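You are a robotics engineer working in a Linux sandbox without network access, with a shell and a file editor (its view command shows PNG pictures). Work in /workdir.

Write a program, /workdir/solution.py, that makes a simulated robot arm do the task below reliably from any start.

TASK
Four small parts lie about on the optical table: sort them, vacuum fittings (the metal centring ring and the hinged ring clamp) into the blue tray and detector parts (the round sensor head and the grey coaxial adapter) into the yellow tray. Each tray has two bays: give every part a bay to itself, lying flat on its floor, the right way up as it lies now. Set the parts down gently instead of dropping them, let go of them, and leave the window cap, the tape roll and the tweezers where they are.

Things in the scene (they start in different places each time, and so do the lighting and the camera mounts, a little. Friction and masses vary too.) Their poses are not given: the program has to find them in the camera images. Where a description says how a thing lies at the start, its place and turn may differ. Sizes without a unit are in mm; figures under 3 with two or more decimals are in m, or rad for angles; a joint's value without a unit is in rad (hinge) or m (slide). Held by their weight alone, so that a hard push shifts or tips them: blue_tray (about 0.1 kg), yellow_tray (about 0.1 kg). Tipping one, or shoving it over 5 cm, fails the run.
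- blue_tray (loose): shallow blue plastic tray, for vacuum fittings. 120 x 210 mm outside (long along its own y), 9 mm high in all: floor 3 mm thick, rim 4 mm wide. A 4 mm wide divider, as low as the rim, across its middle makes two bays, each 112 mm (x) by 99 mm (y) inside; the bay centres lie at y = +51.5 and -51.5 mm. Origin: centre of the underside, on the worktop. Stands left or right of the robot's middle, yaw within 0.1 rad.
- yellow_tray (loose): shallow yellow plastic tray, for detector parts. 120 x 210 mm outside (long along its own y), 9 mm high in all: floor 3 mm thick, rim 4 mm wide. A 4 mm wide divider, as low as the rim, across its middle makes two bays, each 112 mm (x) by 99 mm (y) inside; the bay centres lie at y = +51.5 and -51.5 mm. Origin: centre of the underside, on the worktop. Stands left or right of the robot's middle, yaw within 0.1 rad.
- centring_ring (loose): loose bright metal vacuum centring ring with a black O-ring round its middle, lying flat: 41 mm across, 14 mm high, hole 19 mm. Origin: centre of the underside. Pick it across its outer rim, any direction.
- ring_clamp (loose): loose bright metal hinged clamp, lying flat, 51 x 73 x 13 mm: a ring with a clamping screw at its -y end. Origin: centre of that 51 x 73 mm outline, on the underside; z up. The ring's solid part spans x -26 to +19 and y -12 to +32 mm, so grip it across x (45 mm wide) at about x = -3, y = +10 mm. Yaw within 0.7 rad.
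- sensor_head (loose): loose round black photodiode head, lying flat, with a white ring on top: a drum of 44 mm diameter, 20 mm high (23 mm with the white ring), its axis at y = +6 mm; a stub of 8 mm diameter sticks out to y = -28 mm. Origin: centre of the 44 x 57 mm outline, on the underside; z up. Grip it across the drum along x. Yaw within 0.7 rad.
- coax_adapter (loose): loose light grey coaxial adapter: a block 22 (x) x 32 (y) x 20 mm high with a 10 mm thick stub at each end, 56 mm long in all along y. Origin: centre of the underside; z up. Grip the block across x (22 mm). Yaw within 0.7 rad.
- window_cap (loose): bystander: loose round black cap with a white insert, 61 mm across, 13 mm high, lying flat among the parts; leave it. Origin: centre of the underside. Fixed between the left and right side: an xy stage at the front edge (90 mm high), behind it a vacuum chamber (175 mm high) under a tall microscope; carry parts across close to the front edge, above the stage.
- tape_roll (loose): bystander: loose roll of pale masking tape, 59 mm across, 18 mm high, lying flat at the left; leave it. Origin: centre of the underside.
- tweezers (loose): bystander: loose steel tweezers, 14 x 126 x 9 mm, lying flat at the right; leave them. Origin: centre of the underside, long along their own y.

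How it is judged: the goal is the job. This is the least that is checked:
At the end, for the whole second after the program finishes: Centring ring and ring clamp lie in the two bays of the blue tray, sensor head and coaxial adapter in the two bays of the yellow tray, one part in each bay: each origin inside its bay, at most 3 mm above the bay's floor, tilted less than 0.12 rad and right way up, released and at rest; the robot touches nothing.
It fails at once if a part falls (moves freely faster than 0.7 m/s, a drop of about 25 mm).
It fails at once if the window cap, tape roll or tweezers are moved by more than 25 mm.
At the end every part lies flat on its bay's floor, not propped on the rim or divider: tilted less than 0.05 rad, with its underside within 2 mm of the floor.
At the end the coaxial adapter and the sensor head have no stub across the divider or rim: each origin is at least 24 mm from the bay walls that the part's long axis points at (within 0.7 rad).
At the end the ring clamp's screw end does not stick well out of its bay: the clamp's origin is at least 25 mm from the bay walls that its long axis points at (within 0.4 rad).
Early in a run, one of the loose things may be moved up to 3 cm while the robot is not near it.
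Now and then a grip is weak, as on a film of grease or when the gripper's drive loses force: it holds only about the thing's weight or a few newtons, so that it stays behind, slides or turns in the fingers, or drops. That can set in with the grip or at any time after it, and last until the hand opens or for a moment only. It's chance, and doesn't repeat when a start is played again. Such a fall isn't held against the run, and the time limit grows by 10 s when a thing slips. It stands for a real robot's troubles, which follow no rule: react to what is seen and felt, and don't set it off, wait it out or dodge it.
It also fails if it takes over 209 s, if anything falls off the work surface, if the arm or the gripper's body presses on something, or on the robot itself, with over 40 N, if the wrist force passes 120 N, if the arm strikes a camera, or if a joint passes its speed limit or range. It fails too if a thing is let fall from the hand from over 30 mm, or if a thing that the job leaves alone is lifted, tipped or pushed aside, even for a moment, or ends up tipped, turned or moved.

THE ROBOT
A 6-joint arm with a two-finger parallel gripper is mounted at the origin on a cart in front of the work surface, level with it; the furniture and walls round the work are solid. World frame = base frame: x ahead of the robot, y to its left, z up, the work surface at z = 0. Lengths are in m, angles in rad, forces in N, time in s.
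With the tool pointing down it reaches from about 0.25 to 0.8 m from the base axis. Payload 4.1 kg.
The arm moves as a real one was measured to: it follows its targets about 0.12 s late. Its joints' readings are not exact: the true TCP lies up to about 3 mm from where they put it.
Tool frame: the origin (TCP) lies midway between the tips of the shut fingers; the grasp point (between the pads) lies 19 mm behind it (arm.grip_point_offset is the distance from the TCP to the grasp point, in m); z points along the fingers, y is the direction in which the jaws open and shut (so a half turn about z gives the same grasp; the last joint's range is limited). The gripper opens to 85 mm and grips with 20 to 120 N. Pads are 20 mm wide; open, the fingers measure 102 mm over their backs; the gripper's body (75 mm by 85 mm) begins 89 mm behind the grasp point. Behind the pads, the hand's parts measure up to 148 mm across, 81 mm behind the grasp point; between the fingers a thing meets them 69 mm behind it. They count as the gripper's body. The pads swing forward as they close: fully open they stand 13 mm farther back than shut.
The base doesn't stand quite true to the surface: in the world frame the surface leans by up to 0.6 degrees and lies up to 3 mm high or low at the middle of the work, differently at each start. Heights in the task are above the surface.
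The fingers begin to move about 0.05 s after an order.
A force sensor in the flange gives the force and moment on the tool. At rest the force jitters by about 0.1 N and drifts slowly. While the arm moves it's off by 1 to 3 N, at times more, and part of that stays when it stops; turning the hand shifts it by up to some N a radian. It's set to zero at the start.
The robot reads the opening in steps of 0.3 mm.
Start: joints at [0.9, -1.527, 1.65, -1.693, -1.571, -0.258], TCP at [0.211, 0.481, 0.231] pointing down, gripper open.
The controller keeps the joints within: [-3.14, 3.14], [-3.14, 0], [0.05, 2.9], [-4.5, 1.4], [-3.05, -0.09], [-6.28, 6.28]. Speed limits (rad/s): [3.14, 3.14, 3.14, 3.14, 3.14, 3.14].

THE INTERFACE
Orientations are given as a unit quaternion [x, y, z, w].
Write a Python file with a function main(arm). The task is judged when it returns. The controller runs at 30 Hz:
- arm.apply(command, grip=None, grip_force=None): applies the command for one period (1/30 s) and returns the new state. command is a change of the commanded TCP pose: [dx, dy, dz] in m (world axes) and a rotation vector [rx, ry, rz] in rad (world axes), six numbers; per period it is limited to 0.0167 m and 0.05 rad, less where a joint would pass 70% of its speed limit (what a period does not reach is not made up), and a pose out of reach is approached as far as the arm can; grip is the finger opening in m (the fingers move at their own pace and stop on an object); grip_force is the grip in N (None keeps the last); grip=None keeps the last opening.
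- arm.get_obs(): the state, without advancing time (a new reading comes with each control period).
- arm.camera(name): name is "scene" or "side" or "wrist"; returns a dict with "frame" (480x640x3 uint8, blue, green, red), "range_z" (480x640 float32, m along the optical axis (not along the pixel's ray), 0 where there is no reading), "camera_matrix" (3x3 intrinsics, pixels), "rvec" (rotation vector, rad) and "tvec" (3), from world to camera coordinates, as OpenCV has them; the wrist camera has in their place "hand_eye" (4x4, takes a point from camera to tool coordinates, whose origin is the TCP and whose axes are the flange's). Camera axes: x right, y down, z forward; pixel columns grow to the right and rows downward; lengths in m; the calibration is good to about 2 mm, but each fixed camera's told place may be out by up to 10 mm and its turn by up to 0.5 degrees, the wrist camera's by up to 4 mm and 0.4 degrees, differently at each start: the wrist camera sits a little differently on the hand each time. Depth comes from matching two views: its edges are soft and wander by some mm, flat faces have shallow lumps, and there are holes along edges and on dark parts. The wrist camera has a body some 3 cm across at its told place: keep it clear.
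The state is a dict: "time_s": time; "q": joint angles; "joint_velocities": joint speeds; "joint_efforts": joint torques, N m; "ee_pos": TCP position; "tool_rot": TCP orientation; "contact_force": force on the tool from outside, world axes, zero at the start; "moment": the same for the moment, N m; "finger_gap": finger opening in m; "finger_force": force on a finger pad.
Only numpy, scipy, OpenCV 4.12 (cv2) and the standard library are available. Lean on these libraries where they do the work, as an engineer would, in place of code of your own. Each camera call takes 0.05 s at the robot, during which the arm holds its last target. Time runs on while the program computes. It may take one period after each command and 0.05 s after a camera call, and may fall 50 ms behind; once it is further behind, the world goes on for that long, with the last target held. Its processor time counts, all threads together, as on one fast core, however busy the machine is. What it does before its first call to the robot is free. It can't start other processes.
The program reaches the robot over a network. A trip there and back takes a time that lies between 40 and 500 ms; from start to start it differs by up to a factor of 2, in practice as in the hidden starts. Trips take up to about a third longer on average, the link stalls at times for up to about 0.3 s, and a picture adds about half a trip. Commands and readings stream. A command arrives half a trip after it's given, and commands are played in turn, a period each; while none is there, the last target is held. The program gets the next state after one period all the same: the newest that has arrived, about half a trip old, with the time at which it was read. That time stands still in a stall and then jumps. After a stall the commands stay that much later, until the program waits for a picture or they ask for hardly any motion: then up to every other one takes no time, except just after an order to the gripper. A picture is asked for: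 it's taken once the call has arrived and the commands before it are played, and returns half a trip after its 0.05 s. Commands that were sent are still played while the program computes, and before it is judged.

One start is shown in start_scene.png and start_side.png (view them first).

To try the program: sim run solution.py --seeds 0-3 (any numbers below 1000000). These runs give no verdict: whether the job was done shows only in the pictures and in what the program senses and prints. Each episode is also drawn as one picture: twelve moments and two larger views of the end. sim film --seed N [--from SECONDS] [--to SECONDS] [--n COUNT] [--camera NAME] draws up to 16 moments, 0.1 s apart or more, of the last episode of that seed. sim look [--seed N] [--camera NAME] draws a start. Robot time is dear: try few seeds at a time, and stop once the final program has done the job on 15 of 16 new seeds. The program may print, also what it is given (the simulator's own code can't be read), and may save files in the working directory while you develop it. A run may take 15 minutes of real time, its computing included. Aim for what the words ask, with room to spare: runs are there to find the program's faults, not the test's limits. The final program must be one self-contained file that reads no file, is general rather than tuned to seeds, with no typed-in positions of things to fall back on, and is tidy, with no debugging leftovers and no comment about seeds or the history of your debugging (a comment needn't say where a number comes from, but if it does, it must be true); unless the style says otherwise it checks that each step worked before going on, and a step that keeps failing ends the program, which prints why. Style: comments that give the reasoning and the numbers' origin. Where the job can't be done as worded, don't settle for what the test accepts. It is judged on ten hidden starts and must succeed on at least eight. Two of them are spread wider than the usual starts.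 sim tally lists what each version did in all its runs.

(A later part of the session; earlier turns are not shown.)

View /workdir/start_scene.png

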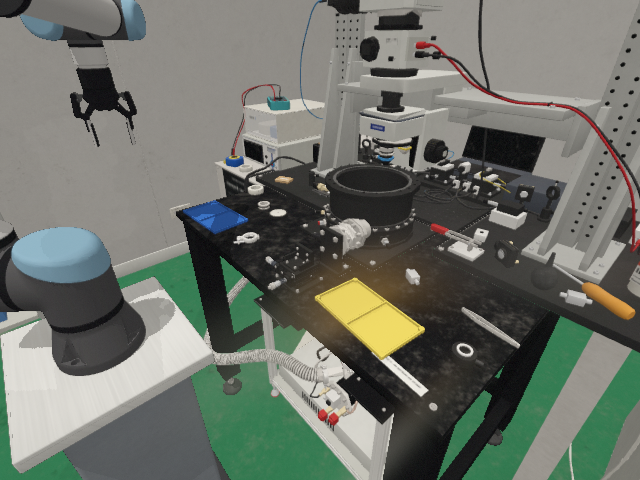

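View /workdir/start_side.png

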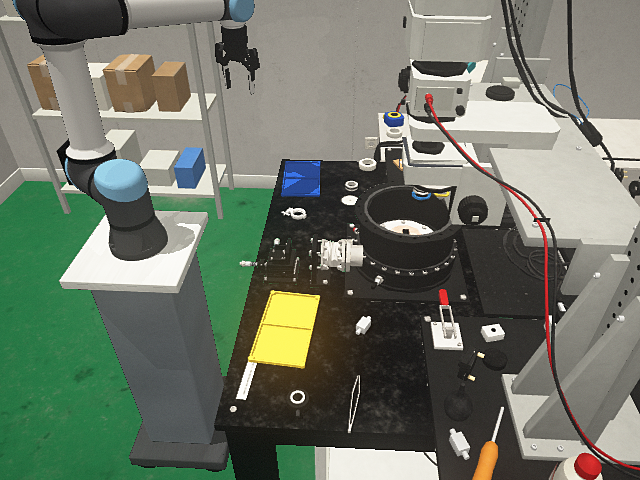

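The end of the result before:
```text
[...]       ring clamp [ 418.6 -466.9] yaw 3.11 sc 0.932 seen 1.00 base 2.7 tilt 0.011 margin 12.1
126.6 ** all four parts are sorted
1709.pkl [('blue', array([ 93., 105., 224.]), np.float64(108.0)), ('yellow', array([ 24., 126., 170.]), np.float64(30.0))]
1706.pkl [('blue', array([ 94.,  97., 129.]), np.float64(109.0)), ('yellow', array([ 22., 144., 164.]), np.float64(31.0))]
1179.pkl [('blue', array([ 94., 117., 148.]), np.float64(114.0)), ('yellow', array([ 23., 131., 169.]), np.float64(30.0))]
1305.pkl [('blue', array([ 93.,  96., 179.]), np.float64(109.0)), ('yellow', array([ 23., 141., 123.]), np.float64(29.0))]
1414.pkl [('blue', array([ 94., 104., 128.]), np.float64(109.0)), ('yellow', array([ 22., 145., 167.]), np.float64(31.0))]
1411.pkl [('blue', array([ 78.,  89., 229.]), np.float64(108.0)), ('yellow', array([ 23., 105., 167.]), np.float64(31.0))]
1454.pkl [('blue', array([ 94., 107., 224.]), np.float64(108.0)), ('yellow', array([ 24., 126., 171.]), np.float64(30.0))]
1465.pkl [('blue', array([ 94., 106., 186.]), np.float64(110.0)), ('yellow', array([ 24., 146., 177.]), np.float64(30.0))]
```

```bash
cd /workdir; sed -n 1,400p solution.py; awk 'length>105{print FILENAME": "FNR" "length}' solution.py
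```

```bash
cd /workdir; sed -n '400,$p' solution.py; python3 -m pyflakes solution.py
```

```text
"""Sort four small parts into the bays of two trays.

The parts are black or shiny on a black table and the exposure varies, so they are recognised
by shape: the wrist camera's depth is turned into a top-down height map and compared with a
height template of each part.  The trays are found the same way, from their colour.  Each part
is looked at again just before it is gripped, checked in the hand after the lift and above the
bay, set down by touch, and inspected where it lies.  What went wrong is simply done again.

Units are m, rad, N and s, except in the maps and templates, which are in mm.
A hand pose is (x, y, z, a): the tool points down and its jaws open along the heading a.
"""
from dataclasses import dataclass

import cv2
import numpy as np
from scipy import ndimage, optimize
from scipy.spatial.transform import Rotation

cv2.setNumThreads(1)  # All threads' time is charged, so more of them gain nothing.

DT = 1 / 30

# ---- The fixed cell, as measured from camera depth --------------------------------------------
AREA_X, AREA_Y = (0.27, 0.76), (-0.60, 0.58)  # The table in front of the raised boards.
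MIDDLE_Y = (-0.19, 0.0)  # The stage and the chamber's port divide the table along this band.
CROSSING_X = 0.40  # Over the stage, 70 mm short of the chamber's port, which is higher.
# The survey maps what is in the way, but sees only the front of the chamber; this is all its rim.
CHAMBER_RIM = np.array([(0.711 + 0.129 * np.cos(t), -0.039 + 0.129 * np.sin(t), 0.175)
                        for t in np.linspace(0, 2 * np.pi, 150)])
# Survey stops, 0.2 m up.  Each shows a strip 0.25 m wide, so that neighbours overlap by more
# than a part's length; they are closer in the middle, where tall things narrow the strip.
SURVEY = [(0.48, 0.39), (0.48, 0.23), (0.47, 0.08), (0.46, -0.04), (0.46, -0.16),
          (0.48, -0.31), (0.48, -0.46)]
SURVEY_Z = 0.20

# ---- The hand ---------------------------------------------------------------------------------
OPEN = 0.085
FINGER_THICKNESS = 0.0085  # (102 - 85) / 2 mm
PAD_HALF_WIDTH = 0.010
GRIP_FORCE = 40.0  # Far above the parts' weight, so that they don't turn in a sound grip.
TIP_CLEARANCE = 0.003  # Fingertips above the surface: leaves 10 mm of pad on the lowest part.
HOVER = 0.042  # Travel height above the table: a carried part clears the tallest other by 13 mm.
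# Headings in use: a full turn, placed so that the last joint (base angle - pi/2 - heading)
# stays within its range everywhere over the table.
HEADINGS = (-3.0, 3.3)

# ---- The trays, from the task -----------------------------------------------------------------
FLOOR = 0.003
BAY_HALF = np.array([0.056, 0.0495])
BAY_Y = (0.0515, -0.0515)
TRAY_HUE = {"blue": (85, 120), "yellow": (18, 36)}  # OpenCV hue; overexposed blue turns cyan.

MAX_TRIES = 6  # For each part.


class Retry(Exception):
    """A step did not work, but the hand is empty and the part can be tried again."""


class Failure(Exception):
    """The job cannot go on."""


def turn(angle):
    c, s = np.cos(angle), np.sin(angle)
    return np.array([[c, -s], [s, c]])


def tip_setback(gap):
    """How far the fingertips stand behind the TCP at an opening.

    The pads ride on an arc; 57 mm links starting 6 mm inward give the stated 13 mm at 85 mm.
    """
    return np.sqrt(0.057**2 - 0.006**2) - np.sqrt(0.057**2 - (gap / 2 - 0.006) ** 2)


# ==== Shapes ===================================================================================

class Shape:
    """A top-down template, 1 mm a cell, centred on its middle cell; rows are y, columns x."""

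    def __init__(self, half, boxes=(), rings=(), border=5):
        """boxes are (x0, x1, y0, y1, value), rings (inner radius, outer radius, value)."""
        self.half = half
        self.y, self.x = np.mgrid[-half:half + 1, -half:half + 1].astype(np.float32)
        radius = np.hypot(self.x, self.y)
        self.sharp = np.zeros_like(radius)
        for x0, x1, y0, y1, value in boxes:
            self.sharp[(self.x >= x0) & (self.x <= x1) & (self.y >= y0) & (self.y <= y1)] = value
        for inner, outer, value in rings:
            self.sharp[(radius >= inner) & (radius <= outer)] = value
        solid = self.sharp > 0
        self.cells = np.c_[self.x[solid], self.y[solid]] / 1000
        self.image = cv2.GaussianBlur(self.sharp, (0, 0), 1.0)  # Depth edges are soft.
        # Only the thing itself and a border of free surface are compared, not its neighbours.
        outside = ndimage.distance_transform_edt(~ndimage.binary_fill_holes(solid))
        self.weight = (outside <= border).astype(np.float32)


@dataclass(eq=False)
class Part:
    name: str
    tray: str
    shape: Shape  # Heights, centred on the point to grip.
    top: float  # Height of the main top face, in mm.
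    origin: tuple  # Centre of the outline, seen from the point to grip.
    yaws: np.ndarray  # Turns to try when searching; symmetry shortens the list.
    grips: list  # (turn from the part's x, width between the pads); the turned ones are for tight spots.


FULL_TURN = np.radians(np.arange(0, 360, 15))
# Main sizes are from the task; the details (lugs, wing nut, the ring's bore) from depth pictures.
# The clamp comes first because its ring alone would pass for the centring ring.
PARTS = [
    Part("ring clamp", "blue",
         Shape(58, boxes=[(-14, 29, -35, -30, 9), (15, 22, -47, -18, 8.5), (6, 16, -37, -27, 11),
                          (-8, 6, -37, -20, 11.5), (-6, 6, 20, 27, 12)], rings=[(14, 22, 12)]),
         12, (0.0035, -0.010), FULL_TURN, [(a, 0.045) for a in (0, -0.2, 0.25, 0.5)]),
    Part("sensor head", "yellow",
         Shape(42, boxes=[(-4, 4, -34, -20, 14)], rings=[(0, 22, 20), (10, 14, 23)]),
         20, (0, -0.006), FULL_TURN, [(a, 0.044) for a in (0, -0.35, 0.35, -0.7, 0.7)]),
    Part("coaxial adapter", "yellow",
         Shape(36, boxes=[(-5, 5, -28, 28, 15), (-11, 11, -16, 16, 20)]),
         20, (0, 0), FULL_TURN[:12], [(0, 0.022), (np.pi / 2, 0.056)]),
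    Part("centring ring", "blue", Shape(28, rings=[(13, 20.5, 13.5)]),
         13.5, (0, 0), FULL_TURN[:1], [(a, 0.041) for a in np.radians(range(-80, 90, 20))]),
]
# A tray's template is 1 on its floor and 1.5 on its rim and divider.
TRAY = Shape(136, boxes=[(-60, 60, -105, 105, 1.5), (-56, 56, -101, -3, 1), (-56, 56, 3, 101, 1)],
             border=10)
TRAY_YAWS = np.arange(-0.30, 0.31, 0.06)  # Three times the stated range, in case one is nudged.


@dataclass
class Fit:
    """Where a shape was found."""
    xy: np.ndarray
    yaw: float
    score: float  # Correlation with the template.
    seen: float  # Share of the template that was in view.
    base: float = 0.0  # Parts only: the underside's height at xy...
    lowest: float = 0.0  # ...and at its lowest point,
    tilt: float = 0.0  # and its slope.

    def to_world(self, points):
        return self.xy + np.asarray(points) @ turn(self.yaw).T

    def to_local(self, points):
        return (np.asarray(points) - self.xy) @ turn(self.yaw)

    @property
    def merit(self):
        return self.score + 0.2 * self.seen


# ==== Vision ===================================================================================

class Map:
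    """Values of scattered points, averaged on a 1 mm grid; rows are y, columns x."""

    def __init__(self, xy, values, centre, reach):
        self.corner = np.asarray(centre) - reach
        columns, rows = (np.broadcast_to(reach, 2) * 1000).astype(int) * 2
        ij = np.rint((xy - self.corner) * 1000).astype(int)
        inside = (ij >= 0).all(1) & (ij < (columns, rows)).all(1)
        cell = ij[inside, 1] * columns + ij[inside, 0]
        # A slight blur of sums and counts bridges the cells that no pixel fell in.
        count, total = (
            cv2.GaussianBlur(np.bincount(cell, w, rows * columns).reshape(rows, columns)
                             .astype(np.float32), (5, 5), 0.8) for w in (None, values[inside]))
        self.known = (count > 0.03).astype(np.float32)
        self.image = self.known * total / np.maximum(count, 1e-6)

    def cut(self, shape, xy, yaw):
        """The map and its known cells, resampled onto a shape's grid at a pose."""
        rotation = turn(yaw)
        shift = (xy - self.corner) * 1000 - rotation @ (shape.half, shape.half)
        image, known = (cv2.warpAffine(m, np.c_[rotation, shift], shape.image.shape,
                                       flags=cv2.INTER_LINEAR | cv2.WARP_INVERSE_MAP)
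                        for m in (self.image, self.known))
        return image / np.maximum(known, 1e-3), known

    def erase(self, shape, fit, spread=2):
        """Flatten a recognised thing, so that it isn't taken for another one as well."""
        mask = np.zeros(self.image.shape, np.uint8)
        outline = np.rint((fit.to_world(shape.cells) - self.corner) * 1000).astype(np.int32)
        cv2.fillConvexPoly(mask, cv2.convexHull(outline), 1)
        self.image[cv2.dilate(mask, np.ones((2 * spread + 1,) * 2, np.uint8)) > 0] = 0

    def search(self, shape, yaws, min_seen):
        """The best pose anywhere in the map: first on a 2 mm grid, then refined.

        This is normalised correlation over just the cells that are both in the template and in
        view; OpenCV can mask only the template, so its sums are put together here.
        """
        pad = shape.half // 2
        image, known = (np.pad(m[::2, ::2], pad) for m in (self.image, self.known))
        squares = image**2
        noise = (0.1 * shape.sharp.max()) ** 2  # Keeps flat, empty table from correlating.
        best = (-2, None, None)
        for yaw in yaws:
            rotation = turn(yaw) / 2
            warp = np.c_[rotation, pad - rotation @ (shape.half, shape.half)]
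            t, w = (cv2.warpAffine(m, warp, (2 * pad + 1,) * 2) for m in (shape.image, shape.weight))
            n, st, stt, sh, sht, shh = (
                cv2.matchTemplate(a, b, cv2.TM_CCORR) for a, b in
                ((known, w), (known, w * t), (known, w * t * t), (image, w), (image, w * t), (squares, w)))
            seen = n / w.sum()
            n = np.maximum(n, 1)
            spread = (stt - st**2 / n + noise) * (shh - sh**2 / n + noise * n)
            score = (sht - sh * st / n) / np.sqrt(np.maximum(spread, 1e-6))
            merit = np.where(seen >= min_seen, score + 0.2 * seen, -1)
            _, value, _, cell = cv2.minMaxLoc(merit)
            if value > best[0]:
                best = (value, self.corner + np.array(cell) * 0.002, yaw)
        return self.refine(shape, *best[1:], free_yaw=len(yaws) > 1)

    def refine(self, shape, xy, yaw, free_yaw=True):
        def fit(step):  # A step is 1 mm or 0.02 rad.
            pose = xy + step[:2] / 1000, yaw + free_yaw * step[2] * 0.02
            image, known = self.cut(shape, *pose)
            w = known * shape.weight
            n = max(w.sum(), 1)
            h, t = (m - (w * m).sum() / n for m in (image, shape.image))
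            score = (w * h * t).sum() / np.sqrt((w * h * h).sum() * (w * t * t).sum() + 1)
            return Fit(*pose, float(score), float(n / shape.weight.sum()))

        result = optimize.minimize(
            lambda step: -fit(step).score, np.zeros(3), method="Nelder-Mead",
            options=dict(initial_simplex=np.r_[np.zeros((1, 3)), 2 * np.eye(3)], xatol=0.1,
                         fatol=1e-3, maxfev=120))
        return fit(result.x)

    def measure_underside(self, part, fit):
        """Fill in a fit's heights from a plane through the part's top face."""
        shape = part.shape
        image, known = self.cut(shape, fit.xy, fit.yaw)
        face = ndimage.binary_erosion(shape.sharp == part.top, iterations=2) & (known > 0.9)
        if face.sum() < 30:
            fit.score = 0.0
            return
        basis = np.c_[shape.x[face], shape.y[face], np.ones(face.sum())]
        plane = optimize.least_squares(lambda p: basis @ p - image[face],
                                       (0, 0, np.median(image[face])), loss="cauchy", f_scale=0.7).x
        fit.base = (plane[2] - part.top) / 1000
        fit.lowest = fit.base + (shape.cells @ plane[:2]).min()
        fit.tilt = float(np.hypot(*plane[:2]))


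def tool_points(picture):
    """Every pixel of a wrist picture as a point in the tool frame, and which ones are valid."""
    raw = picture["range_z"]
    depth = cv2.medianBlur(raw, 3)  # Removes stray readings.
    k, hand_eye = picture["camera_matrix"], picture["hand_eye"]
    v, u = np.indices(depth.shape, dtype=np.float32)
    camera = np.dstack([(u - k[0, 2]) / k[0, 0] * depth, (v - k[1, 2]) / k[1, 1] * depth, depth])
    return cv2.transform(camera.astype(np.float32), hand_eye[:3]), depth > 0


def mount_correction(picture):
    """The shift that puts the open fingers, as the camera sees them, where they really are.

    The camera's told place may be 4 mm and 0.4 degrees out, which is more than the fingertips'
    clearance.  Near the fingers, where it matters, both errors amount to one shift.
    """
    points, valid = tool_points(picture)
    x, y, z = points[valid & (points[..., 2] < 0) & (points[..., 2] > -0.06)].T
    found = []
    for side in (1, -1):
        pad = (abs(x) < 0.004) & (abs(side * y - OPEN / 2) < 0.008) & (z < -0.028)
        if pad.sum() < 30:
            return None
        inner = np.median(y[pad])
        edge = (abs(side * (y - inner) - 0.0035) < 0.002) & (abs(x - PAD_HALF_WIDTH) < 0.008)
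        if edge.sum() < 30:
            return None
        front = np.median(x[edge & (z < -0.028)])
        tip = np.percentile(z[edge & (abs(x - front) < 0.0008)], 99)
        found.append((front, inner, tip))
    # The soft depth edge leaves the visible face ending 4 mm short of the true tip (set by
    # touching the table).
    return np.array([PAD_HALF_WIDTH, 0, -tip_setback(OPEN) - 0.004]) - np.mean(found, axis=0)


class View:
    """One wrist picture, as world points with their height above the table."""

    def __init__(self, picture, state, correction):
        tool, valid = tool_points(picture)
        tool += correction.astype(np.float32)
        rotation = Rotation.from_quat(state["tool_rot"]).as_matrix()
        world = cv2.transform(tool, np.c_[rotation, state["ee_pos"]])
        x, y, z = cv2.split(tool)
        fingers = (z < 0.003) & (abs(x) < 0.016) & (abs(y) > state["finger_gap"] / 2 - 0.001)
        hand = valid & (abs(x) < 0.06) & (abs(y) < 0.09) & (fingers | (z < -0.04))
        # Pixels beside the hand's outline float between it and the table.
        valid &= cv2.dilate(hand.astype(np.uint8), np.ones((7, 7), np.uint8)) == 0
        valid &= cv2.inRange(world, (AREA_X[0], AREA_Y[0], -0.02), (AREA_X[1], AREA_Y[1], 0.3)) > 0
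        # Rows above the fingertips hold nothing of the hand at all.
        hand_rows = np.flatnonzero(hand.sum(axis=1) > 5)
        clear = np.indices(valid.shape)[0] < (hand_rows[0] - 10 if len(hand_rows) else 0)

        self.xy, self.z, self.clear = world[valid][:, :2], world[valid][:, 2], clear[valid]
        self.camera = rotation @ (picture["hand_eye"][:3, 3] + correction) + state["ee_pos"]
        # Faces that look up, as opposed to walls and the soft ramps that depth puts on edges.
        level = np.ascontiguousarray(world[..., 2])
        around = np.ones((3, 3), np.uint8)
        self.flat = (cv2.dilate(np.where(valid, level, np.float32(-1)), around)
                     - cv2.erode(np.where(valid, level, np.float32(1)), around))[valid] < 0.0025

        hsv = cv2.cvtColor(picture["frame"], cv2.COLOR_BGR2HSV)
        colour = {name: cv2.inRange(hsv, (low, 60, 70), (high, 255, 255))[valid] > 0
                  for name, (low, high) in TRAY_HUE.items()}
        self.plane = self.fit_table(~colour["blue"] & ~colour["yellow"])
        self.height = self.z - self.table_z(self.xy)
        # A bright tray's glow tints the table and the parts too, so its height has to agree.
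        tray_high = (self.height > FLOOR / 2) & (self.height < 0.0105)
        self.tray = {name: mask & tray_high for name, mask in colour.items()}

    def fit_table(self, plain):
        """The table's plane.  Fitting it in each picture cancels the arm's own position error."""
        bare = np.flatnonzero(plain & (abs(self.z) < 0.015))[::10]
        if len(bare) < 300:
            raise Failure("the wrist camera does not see the table")
        basis, z = np.c_[self.xy[bare], np.ones(len(bare))], self.z[bare]
        # Start from the low points, since everything else stands on the table.
        plane = np.array([0, 0, np.percentile(z, 25)])
        for band in (0.004, 0.003, 0.002, 0.0015, 0.0015):
            near = abs(z - basis @ plane) < band
            plane = np.linalg.lstsq(basis[near], z[near], rcond=None)[0]
        return plane

    def table_z(self, xy):
        return np.asarray(xy) @ self.plane[:2] + self.plane[2]

    def window(self, centre, reach):
        if centre is not None:
            return centre, reach
        low, high = self.xy.min(axis=0), self.xy.max(axis=0)
        return (low + high) / 2, (high - low) / 2

    def find_parts(self, centre=None, reach=None):
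        """The parts in the whole picture, or in a window of it."""
        # Rims are pressed down to floor level, so that a part on a tray stands free too.
        height = np.where(self.tray["blue"] | self.tray["yellow"], FLOOR, self.height)
        relief = Map(self.xy, np.clip(height * 1000, -2, 50), *self.window(centre, reach))
        found = {}
        for part in PARTS:
            fit = relief.search(part.shape, part.yaws, min_seen=0.8)
            relief.measure_underside(part, fit)
            # A dropped part may rest on a rim or on the chamber's 11 mm base plate.
            if fit.score > 0.86 and fit.seen > 0.75 and -0.003 < fit.base < 0.014:
                found[part] = fit
                relief.erase(part.shape, fit)
        return found

    def find_tray(self, name):
        coloured = self.tray[name]
        if coloured.sum() < 3000:
            return None
        usable = coloured | (self.height < 0.006)  # Whatever is higher may hide the tray.
        value = coloured * (1 + 0.5 * np.clip((self.height - FLOOR) / 0.006, 0, 1))
        image = Map(self.xy[usable], value[usable], np.median(self.xy[coloured], axis=0), (0.11, 0.19))
        fit = image.search(TRAY, TRAY_YAWS, min_seen=0.35)
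        return fit if fit.score > 0.8 and fit.seen > 0.3 else None

    def find_held(self, part, expected):
        """The held part, which is all that hangs near the fingertips' height."""
        near = self.height > expected.base - 0.008
        body = near & self.flat
        if body.sum() < 100:
            return None
        # The camera sees the table in under the part.  Such a ray is marked as empty where it
        # passed the level of the part's top, not where it ended.
        level = self.table_z(expected.xy) + expected.base + part.top / 1000
        share = (self.camera[2] - level) / (self.camera[2] - self.z[~near])
        passed = self.camera[:2] + (self.xy[~near] - self.camera[:2]) * share[:, None]
        values = np.r_[np.full(body.sum(), part.top), np.zeros(len(passed))]
        outline = Map(np.r_[self.xy[body], passed], values, expected.xy, 0.08)
        fit = outline.refine(part.shape, expected.xy, expected.yaw, free_yaw=len(part.yaws) > 1)
        Map(self.xy[body], self.height[body] * 1000, expected.xy, 0.08).measure_underside(part, fit)
        return fit if fit.score > 0.7 else None

    def tall_points(self):
        """Tops of what stands higher than any loose thing, one for each 5 mm square."""
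        tall = self.clear & self.flat & (self.height > 0.028)
        cells, index, counts = np.unique(np.rint(self.xy[tall] * 200) @ (1, 1j),
                                         return_inverse=True, return_counts=True)
        tops = np.zeros(len(cells))
        np.maximum.at(tops, index, self.z[tall])
        return np.c_[cells.real / 200, cells.imag / 200, tops][counts >= 4]


# ==== Motion ===================================================================================

class Hand:
    """Keeps the commanded pose.  Readings come late, so moves are planned from that."""

    def __init__(self, arm):
        self.arm = arm
solution.py: 207 107
solution.py: 870 108
```

```text
        self.arm = arm
        self.state = arm.get_obs()
        self.pose = np.r_[self.state["ee_pos"], 0.0]
        self.pose = self.reported_pose()
        self.obstacles = CHAMBER_RIM
        self.table = np.zeros(3)  # Its plane: z = (x, y, 1) . table

    def reported_pose(self):
        jaw = Rotation.from_quat(self.state["tool_rot"]).as_matrix()[:2, 1] @ turn(self.pose[3])
        return np.r_[self.state["ee_pos"], self.pose[3] + np.arctan2(jaw[1], jaw[0])]

    def step(self, pose=None, **grip):
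        change = np.zeros(4) if pose is None else pose - self.pose
        self.state = self.arm.apply([*change[:3], 0, 0, change[3]], **grip)
        self.pose = self.pose + change

    def arrived(self):
        error = abs(self.reported_pose() - self.pose)
        return error[:3].max() < 0.0003 and error[3] < 0.002

    def settle(self):
        """Wait for the arm to arrive, making up anything that the controller cut off."""
        for _ in range(3):
            for _ in range(45):  # Longer than the worst trip, stall and lag together.
                self.step()
                if self.arrived():
                    return
            goal, self.pose = self.pose, self.reported_pose()
            self.line(goal)
        raise Failure(f"the arm does not reach {np.round(self.pose, 3)}")

    def picture(self):
        """A wrist picture taken at rest, so that the pose that goes with it is known."""
        for _ in range(6):  # The arm trails its commands by 0.12 s.
            self.step()
        picture = self.arm.camera("wrist")
        self.step()
        if not self.arrived():
            self.settle()
            picture = self.arm.camera("wrist")
        return picture

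    def follow(self, poses, abort=None):
        """Play poses, one a period, smoothed over half a second.  False if abort() cut it short."""
        window = np.hanning(17)[1:-1]
        window /= window.sum()
        poses = np.r_[np.tile(self.pose, (7, 1)), poses, np.tile(poses[-1], (7, 1))]
        for pose in ndimage.convolve1d(poses, window, axis=0, mode="nearest"):
            previous = self.pose
            self.step(pose)
            if abort and abort():
                velocity = pose - previous
                for share in np.linspace(0.8, 0, 5):
                    self.step(self.pose + share * velocity)
                return False
        return True

    def ramp(self, start, goal, speed):
        # 1.1 rad/s plus the base's swing stays below the 2.2 rad/s at which commands are cut.
        seconds = max(np.linalg.norm((goal - start)[:3]) / speed, abs(goal[3] - start[3]) / 1.1)
        return np.linspace(start, goal, int(seconds / DT) + 2)[1:]

    def line(self, goal, speed=0.1, abort=None):
        return self.follow(self.ramp(self.pose, np.asarray(goal, float), speed), abort)

    def vertical(self, z, speed=0.1, abort=None):
        return self.line([*self.pose[:2], z, self.pose[3]], speed, abort)

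    def lowest_safe_z(self, xy, heading, opening, load, margin):
        """The lowest TCP height at which the hand clears the fixed obstacles.

        load is the radius of a carried part.  The hand is taken as a stack of blocks, grown by
        the margin.  Their sizes are from the task and from the wrist camera's view of the hand.
        """
        along, ahead = ((self.obstacles[:, :2] - xy) @ turn(heading)).T

        def under(half_along, half_ahead):
            return (abs(along) < half_along + margin) & (abs(ahead) < half_ahead + margin)

        back = opening / 2 + FINGER_THICKNESS
        blocks = [  # Which obstacles are under a block, and how far above the TCP it begins.
            (under(back, PAD_HALF_WIDTH) | (np.hypot(along, ahead) < load + margin), 0.0),
            (under(back + 0.008, PAD_HALF_WIDTH), 0.045),  # Finger backs.
            (under(0.050 + 0.29 * opening, 0.014), 0.075),  # Knuckles.
            (under(0.0425, 0.019), 0.090),  # Inner links.
            (under(0.0425, 0.0375), 0.108),  # Body.
            (np.hypot(along - 0.019, ahead - 0.085) < 0.020 + margin, 0.170),  # Camera.
        ]
        above = np.select(*zip(*blocks), np.inf)
        return np.max(self.obstacles[:, 2] - above + margin, initial=-np.inf)

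    def clearance(self, xy, z, heading, opening):
        """How far the hand stays from the fixed obstacles at a pose, in steps of 3 mm up to 15."""
        return next((margin for margin in (0.015, 0.012, 0.009, 0.006, 0.003)
                     if self.lowest_safe_z(xy, heading, opening, 0, margin) < z), 0)

    def travel(self, xy, z, heading, speed=0.25, opening=OPEN, load=0.0, abort=None):
        """Go to a pose, or as low above it as is safe.

        The way is kept low too: a part that slips then has little way to fall.
        """
        corners = [self.pose[:2]]
        if np.linalg.norm(xy - self.pose[:2]) > 0.2:  # Long moves cross the middle at the front.
            low, high = sorted((self.pose[1], xy[1]))
            corners += [(CROSSING_X, y) for y in sorted(MIDDLE_Y, key=lambda y: abs(y - self.pose[1]))
                        if low < y < high]
        corners = np.array(corners + [xy])
        way = np.r_[0, np.cumsum(np.linalg.norm(np.diff(corners, axis=0), axis=1) + 1e-6)]
        headings = np.interp(way, way[[0, -1]], (self.pose[3], heading))
        stops = np.c_[corners, np.zeros(len(way)), headings]
        path = np.concatenate([stops[:1]] + [self.ramp(a, b, speed) for a, b in zip(stops, stops[1:])])

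        hover = path[:, :2] @ self.table[:2] + self.table[2] + HOVER
        need = np.maximum([self.lowest_safe_z(p[:2], p[3], opening, load, 0.015) for p in path],
                          np.maximum(hover, min(self.pose[2], z)))
        need = ndimage.maximum_filter1d(need, 7)  # Smoothing must not cut into the clearance.
        z = max(z, need[-1])
        need[0], need[-1] = max(need[0], self.pose[2]), z
        # Climb and sink at a limited rate, waiting at the ends if there is no room to do so.
        rate = 0.2 * DT
        ticks = np.arange(len(path))
        path[:, 2] = (need - rate * abs(ticks[:, None] - ticks)).max(axis=1)
        rise = self.ramp(self.pose, path[0], 0.2)
        if path[0, 2] > self.pose[2] + 0.015:  # Get clear before moving sideways.
            rise = np.r_[rise, np.tile(path[0], (6, 1))]
        return self.follow(np.r_[rise, path, self.ramp(path[-1], np.r_[xy, z, heading], 0.2)], abort)

    def resting_force(self):
        """The upward force with nothing touched: the sensor's zero wanders with every move."""
        self.settle()
        forces = []
        for _ in range(4):
            self.step()
            forces.append(self.state["contact_force"][2])
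        return np.mean(forces)

    def creep(self, lowest_z, threshold, expected_z=-np.inf, abort=None):
        """Sink until something pushes back (True), or else to lowest_z or until abort() (False).

        Contact measured about 20 N/mm stiff, and news of it can take most of a second.  So the
        target only ever leads the last reported height by a set amount, which bounds the
        overshoot however slow the link is: 1.4 mm (28 N), and 0.6 mm (12 N) near the height at
        which contact is expected.
        """
        rest = self.resting_force()
        deadline = self.state["time_s"] + 30
        while self.state["contact_force"][2] - rest < threshold:
            reported = self.state["ee_pos"][2]
            if reported < lowest_z + 0.0003 or (abort and abort()):
                return False
            if self.state["time_s"] > deadline:
                raise Failure("the arm does not move down")
            lead = 0.0014 if reported > expected_z + 0.003 else 0.0006
            z = np.clip(max(reported - lead, lowest_z), self.pose[2] - 0.008 * DT, self.pose[2])
            self.step(np.r_[self.pose[:2], z, self.pose[3]])
        self.step(np.r_[self.pose[:2], self.state["ee_pos"][2], self.pose[3]])  # Ease off.
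        return True

    def descend(self, z, careful):
        """Go down to z, creeping the last stretch of length careful.  False if something was met."""
        threshold = 6  # Motion alone puts up to 3 N on the sensor.
        rest = self.resting_force()
        if not self.vertical(min(z + careful, self.pose[2]), 0.04,
                             lambda: self.state["contact_force"][2] - rest > threshold):
            return False
        return not careful or not self.creep(z, threshold)

    def grip(self):
        """Close the fingers and return the opening at which they stopped."""
        for opening in np.arange(self.state["finger_gap"], 0, -0.06 * DT):  # Slowly: no knock.
            self.step(grip=opening, grip_force=GRIP_FORCE)
            if self.state["finger_force"] > 5:
                break
        self.step(grip=0.0)
        readings = []
        for _ in range(60):
            self.step()
            readings.append((self.state["time_s"], self.state["finger_gap"]))
            # Judged by the readings' own clock, since a stalled link also repeats the opening.
            still = [t for t, gap in readings if abs(gap - self.state["finger_gap"]) < 0.0004]
            if still[-1] - still[0] > 0.2:
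                break
        return self.state["finger_gap"]

    def open(self, opening):
        self.step(grip=opening)
        for _ in range(75):
            self.step()
            if abs(self.state["finger_gap"] - opening) < 0.002:
                return
        raise Failure("the fingers do not open")


# ==== The job ==================================================================================

def headings_like(angle, period):
    """The usable headings that differ from an angle by whole periods."""
    first = HEADINGS[0] + (angle - HEADINGS[0]) % period
    return np.arange(first, HEADINGS[1], period)


@dataclass
class Grip:
    """A way to grip a part."""
    heading: float
    width: float  # Of the part, between the pads.
    opening: float  # On the way down.
    clearance: float  # Between the hand and the fixed obstacles.
    merit: float


@dataclass
class Hold:
    """A gripped part."""
    part: Part
    width: float
    gap: float  # As read; the fingers give under load.
    yaw: float  # The part's, less the hand's heading.
    drop: float  # Its underside below the TCP.
    tilt: float  # As it lay when gripped; more than none only after a fall.


class Sorter:
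    def __init__(self, arm):
        self.hand = Hand(arm)
        self.corrections = []
        self.parts = {}
        self.trays = {}
        self.tries = dict.fromkeys(PARTS, 0)

    def say(self, text):
        print(f"[{self.hand.state['time_s']:5.1f} s] {text}")

    # ---- Looking ----

    def look(self):
        picture = self.hand.picture()
        # One picture places the fingertips to about 0.5 mm; the survey's together do better.
        if len(self.corrections) < len(SURVEY) and self.hand.state["finger_gap"] > OPEN - 0.001:
            correction = mount_correction(picture)
            if correction is not None and abs(correction).max() < 0.010:
                self.corrections.append(correction)
        correction = np.median(self.corrections or [np.zeros(3)], axis=0)
        return View(picture, self.hand.state, correction)

    def survey(self):
        """Map the table and the obstacles, and keep the best sighting of each part and tray."""
        hand = self.hand
        ground = []
        for stop in SURVEY:
            hand.travel(stop, SURVEY_Z, 0.0, speed=0.3)
            view = self.look()
            hand.obstacles = np.r_[hand.obstacles, view.tall_points()]
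            ground += [(x, stop[1], 1, view.table_z((x, stop[1]))) for x in AREA_X]
            trays = {name: view.find_tray(name) for name in TRAY_HUE}
            for known, new in ((self.parts, view.find_parts()), (self.trays, trays)):
                for key, fit in new.items():
                    if fit and (key not in known or fit.merit > known[key].merit):
                        known[key] = fit
        ground = np.array(ground)
        hand.table = np.linalg.lstsq(ground[:, :3], ground[:, 3], rcond=None)[0]
        if not self.corrections:
            raise Failure("the wrist camera does not show the open fingers where they should be")
        for name in TRAY_HUE:
            if name not in self.trays:
                raise Failure(f"the {name} tray is nowhere to be seen")

    def search(self, part):
        """Go over the survey's stops again, the nearest first, until a missing part turns up."""
        for stop in sorted(SURVEY, key=lambda stop: abs(stop[1] - self.hand.pose[1])):
            self.hand.travel(stop, SURVEY_Z, 0.0, speed=0.3)
            if self.accept(part, self.look().find_parts()):
                return
        raise Failure(f"the {part.name} is nowhere to be seen lying flat on the table")

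    def accept(self, part, found):
        """Take a sighting as the part's place, unless it fits another part at that spot better."""
        fit = found.get(part)
        if fit is None or any(
                other is not part and other not in found and known.score > fit.score
                and np.linalg.norm(known.xy - fit.xy) < 0.012 for other, known in self.parts.items()):
            return False
        self.parts[part] = fit
        return True

    def update_tray(self, view, name):
        """Take a tray's place from a view, if that shows it.  What lies sorted in it moves along."""
        old, new = self.trays[name], view.find_tray(name)
        if new is None or np.linalg.norm(new.xy - old.xy) > 0.05:  # It can't have gone so far.
            return old
        for part, fit in self.parts.items():
            if part.tray == name and self.is_sorted(part):
                fit.xy, fit.yaw = new.to_world(old.to_local(fit.xy)), fit.yaw + new.yaw - old.yaw
        self.trays[name] = new
        return new

    def inspect(self, part, xy, heading):
        """Look closely for a part near xy; the view, or None if it isn't there.

        The hand stands back 45 mm, so that the camera is almost above and the fingers hide nothing.
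        """
        self.hand.travel(xy - turn(heading) @ (0, 0.045), 0.06, heading)
        view = self.look()
        self.update_tray(view, part.tray)
        return view if self.accept(part, view.find_parts(xy, 0.11)) else None

    # ---- Bays ----

    def bay_margin(self, part, tray, bay_y):
        """For each point of a part, how far inside a bay's walls it lies (negative: outside)."""
        points = self.trays[tray].to_local(self.parts[part].to_world(part.shape.cells))
        return (BAY_HALF - abs(points - (0, bay_y))).min(axis=1)

    def free_bays(self, part):
        return [bay_y for bay_y in BAY_Y
                if not any(other is not part and self.bay_margin(other, part.tray, bay_y).max() > 0.002
                           for other in self.parts)]

    def choose_bay(self, part):
        """The free bay that is the shortest carry away."""
        bays = self.free_bays(part)
        if not bays:
            raise Retry("both bays are taken")
        tray = self.trays[part.tray]
        return min(bays, key=lambda y: np.linalg.norm(tray.to_world((0, y)) - self.parts[part].xy))

    def is_sorted(self, part):
        """Clear of the walls of a bay of its own, and flat on the floor."""
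        fit = self.parts.get(part)
        return (fit is not None and fit.tilt < 0.05 and abs(fit.base - FLOOR) < 0.0015
                and any(self.bay_margin(part, part.tray, bay_y).min() > 0.002
                        for bay_y in self.free_bays(part)))

    # ---- Picking ----

    def possible_grips(self, part):
        """The grips that clear the fixed obstacles."""
        fit, hand = self.parts[part], self.hand
        grips = []
        for offset, width in part.grips:
            for heading in headings_like(fit.yaw + offset, np.pi):
                for play in (0.010, 0.008, 0.006, 0.004):  # Between each pad and the part.
                    opening = width + 2 * play
                    clearance = hand.clearance(fit.xy, fit.base, heading, opening)
                    # Space counts most; the stated direction and a short turn settle the rest.
                    merit = (0.5 * clearance + 0.1 * play - 0.002 * abs(offset)
                             - 0.0003 * abs(heading - hand.pose[3]))
                    if clearance:
                        grips.append(Grip(heading, width, opening, clearance, merit))
        return grips

    def plan_grip(self, part, view):
        """The best grip, and the fingertips' height above the part's underside.

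        The grip is as deep as there is room for.  Beside a rim the fingertips stay above that,
        as long as 4 mm of the pads still bear on the part.
        """
        fit = self.parts[part]
        relief = Map(view.xy, view.height, fit.xy, 0.08)
        relief.erase(part.shape, fit, spread=3)
        grips = self.possible_grips(part)
        for tip in np.arange(TIP_CLEARANCE, part.top / 1000 - 0.0039, 0.001):
            # The opening removes single noisy cells.
            solid = ndimage.binary_opening(relief.image > fit.base + tip - 0.0008, np.ones((2, 2)))
            others = relief.corner + np.argwhere(solid)[:, ::-1] / 1000 - fit.xy
            options = []
            for grip in grips:
                along, ahead = abs(others @ turn(grip.heading)).T
                outside = np.maximum(along - grip.opening / 2 - FINGER_THICKNESS, ahead - PAD_HALF_WIDTH)
                # Room beyond the play that is left on the part's side gains nothing.
                room = np.min(outside[along > grip.width / 2 + 0.002],
                              initial=min((grip.opening - grip.width) / 2, 0.008))
                if room > 0.0015:
                    options.append((grip.merit + room, grip))
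            if options:
                return max(options, key=lambda option: option[0])[1], tip
        raise Retry("there is no room for the fingers beside it")

    def locate(self, part):
        """A fresh close view of a part, which may have been moved or dropped since it was seen."""
        for _ in range(2):
            if part not in self.parts:
                self.search(part)
            # With the hand turned as it will grip, errors of the camera's mount hardly matter.
            grips = self.possible_grips(part)
            heading = max(grips, key=lambda grip: grip.merit).heading if grips else self.hand.pose[3]
            view = self.inspect(part, self.parts[part].xy, heading)
            if view:
                return view
            del self.parts[part]
        raise Retry("it is not where the survey saw it")

    def pick(self, part, view):
        """Grip a part and lift it to hover height."""
        hand, fit = self.hand, self.parts[part]
        if fit.base < 0.0015:  # The table's plane is surer than the part's own top.
            fit.base = 0.0
        grip, tip = self.plan_grip(part, view)
        surface = view.table_z(fit.xy) + fit.base
        z = surface + tip - tip_setback(grip.width)

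        hand.step(grip=grip.opening)
        hand.travel(fit.xy, surface + HOVER, grip.heading, opening=grip.opening)
        # Creep all the way past a close obstacle, and the last bit where a rim may be underneath.
        careful = np.inf if grip.clearance < 0.009 else 0.008 if fit.base > 0 else 0.0
        if not hand.descend(z, careful):
            hand.vertical(hand.pose[2] + 0.03)
            raise Retry("the hand met something on the way down")
        gap = hand.grip()
        force = hand.state["finger_force"]
        # In a sound grip the opening reads 3 to 5 mm less than the width.
        if not -0.008 < gap - grip.width < 0.003 or self.weak():
            self.let_go(max(grip.opening, min(gap + 0.008, OPEN)))
            raise Retry(f"the fingers closed to {gap * 1000:.0f} mm with {force:.0f} N")
        hold = Hold(part, grip.width, gap, fit.yaw - grip.heading, z - surface, fit.tilt)

        hand.vertical(surface + HOVER, 0.08)
        view, held, shifted = self.check_hold(hold)
        if shifted or self.weak():  # Not fit to be carried: put it back and grip it anew.
            self.set_down(hold, held, view, surface, grip.opening)
            raise Retry("it shifted in the fingers" if shifted else "the grip weakened")
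        return hold

    def weak(self):
        return self.hand.state["finger_force"] < 0.6 * GRIP_FORCE

    def lost(self, hold):
        return self.hand.state["finger_gap"] < hold.gap - 0.012

    def check_hold(self, hold):
        """A view, the held part's fit in it (None if unclear) and whether it has shifted."""
        hand = self.hand
        view = self.look()
        if self.lost(hold):
            raise self.dropped(hold)
        xy = hand.pose[:2]
        expected = Fit(xy, hand.pose[3] + hold.yaw, 1, 1, hand.pose[2] - hold.drop - view.table_z(xy))
        held = view.find_held(hold.part, expected)
        # A sound hold measures within 1 mm in height, 0.04 rad and 4 mm sideways.
        shifted = (held is None or held.base < expected.base - 0.003 or held.tilt > hold.tilt + 0.12
                   or np.linalg.norm(held.xy - xy) > 0.008)
        return view, held, shifted

    def dropped(self, hold):
        """Back off, and note the part as lying where the hand lost it, to be looked for there."""
        hand = self.hand
        self.parts[hold.part] = Fit(hand.state["ee_pos"][:2], hand.pose[3] + hold.yaw, 0, 0)
        hand.vertical(hand.pose[2] + 0.03)
        return Retry("it slipped out of the fingers")

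    # ---- Placing ----

    def let_go(self, opening):
        self.hand.open(opening)
        self.hand.vertical(self.hand.pose[2] + 0.03)

    def set_down(self, hold, held, view, surface, opening):
        """Lower a part onto a surface by touch and let go of it there."""
        hand = self.hand
        hang = hold.drop
        if held is not None:
            hang = max(hang, hand.pose[2] - view.table_z(held.xy) - held.lowest)
        # Go fast only while even shut fingers would miss the part, should it fall out now.
        start = surface + max(hang + 0.003, hold.part.top / 1000 + 0.005)
        hand.vertical(min(start, hand.pose[2]), 0.06)
        # A part that hangs askew is pressed flat, which takes a little more force than a touch.
        askew = held is None or held.tilt > 0.12
        if askew:
            hand.step(grip_force=20)
        # Even the bare fingertips would have touched by the time the TCP is 5 mm under the surface.
        touched = hand.creep(surface - 0.005, 10 if askew else 2.5, surface + hang, lambda: self.lost(hold))
        if self.lost(hold):
            raise self.dropped(hold)
        if not touched:
            raise Failure(f"the {hold.part.name} found no surface to rest on")
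        self.let_go(opening)

    def place(self, hold, bay_y):
        """Carry a part to the middle of a bay, set it down and see how it lies."""
        hand, part = self.hand, hold.part
        tray = self.trays[part.tray]
        centre, opening = tray.to_world((0, bay_y)), hold.width + 0.012
        # Square to the bay, lengthwise or across: either way even the clamp has 13 mm to spare.
        # Of those headings, the nearest one that keeps the hand well off the fixed obstacles.
        heading = max(headings_like(tray.yaw - hold.yaw, np.pi / 2), key=lambda a: (
            hand.clearance(centre - turn(a + hold.yaw) @ part.origin, FLOOR, a, opening),
            -abs(a - hand.pose[3])))
        origin = turn(heading + hold.yaw) @ part.origin
        if not hand.travel(centre - origin, 0.0, heading, 0.22, hold.width,
                           np.hypot(*part.shape.cells.T).max(), lambda: self.lost(hold)):
            raise self.dropped(hold)

        # The tray may have been moved since the survey, and the part in the fingers.
        view, held, shifted = self.check_hold(hold)
        tray = self.update_tray(view, part.tray)
        if shifted:
            self.say(f"the {part.name} has shifted in the fingers")
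            if held is not None:
                origin = held.to_world(part.origin) - hand.pose[:2]
        centre = tray.to_world((0, bay_y))
        if np.linalg.norm(centre - origin - hand.pose[:2]) > 0.002:
            hand.line([*(centre - origin), *hand.pose[2:]])
        self.set_down(hold, held, view, view.table_z(centre) + FLOOR, opening)
        self.parts[part] = Fit(hand.pose[:2], heading + hold.yaw, 0, 0)

        if self.inspect(part, hand.pose[:2], heading) is None:
            raise Retry("it is not where it was set down")
        if not self.is_sorted(part):
            raise Retry("it does not lie flat and free in its bay")

    # ---- Sequence ----

    def unsorted(self):
        return [part for part in PARTS if not self.is_sorted(part)]

    def sort_next(self):
        """One try at the nearest part that has a bay to go to.

        A part that failed twice waits its turn, in case another one is in its way.
        """
        ready = [part for part in self.unsorted() if self.free_bays(part)]
        if not ready:
            raise Failure("the remaining parts have no free bay")
        here = self.hand.pose[:2]
        part = min(ready, key=lambda part: (
            self.tries[part] // 2,
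            np.linalg.norm(self.parts[part].xy - here) if part in self.parts else np.inf))
        self.tries[part] += 1
        if self.tries[part] > MAX_TRIES:
            raise Failure(f"the {part.name} failed {MAX_TRIES} times")
        try:
            view = self.locate(part)
            if not self.is_sorted(part):
                bay_y = self.choose_bay(part)
                self.place(self.pick(part, view), bay_y)
            self.say(f"the {part.name} is in the {part.tray} tray")
        except Retry as reason:
            self.say(f"the {part.name} needs another try: {reason}")

    def review(self):
        """See each tray once more as a whole: a later part may have disturbed an earlier one."""
        hand = self.hand
        for name in sorted(self.trays, key=lambda name: abs(self.trays[name].xy[1] - hand.pose[1])):
            hand.travel(self.trays[name].xy - (0.015, 0.03), 0.17, 0.0, speed=0.3)
            view = self.look()
            self.update_tray(view, name)
            found = view.find_parts(self.trays[name].xy, (0.10, 0.15))
            for part in PARTS:
                if part.tray == name and not self.accept(part, found):
                    self.parts[part].base = 0.0  # Not confirmed, so it gets a closer look.

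    def run(self):
        self.survey()
        for _ in range(3):
            while self.unsorted():
                self.sort_next()
            self.review()
            if not self.unsorted():
                self.say("all four parts are sorted")
                return
        raise Failure("the last look at the trays does not confirm all four parts")


def main(arm):
    sorter = Sorter(arm)
    try:
        sorter.run()
    except Failure as reason:
        sorter.say(f"stopped: {reason}")
```

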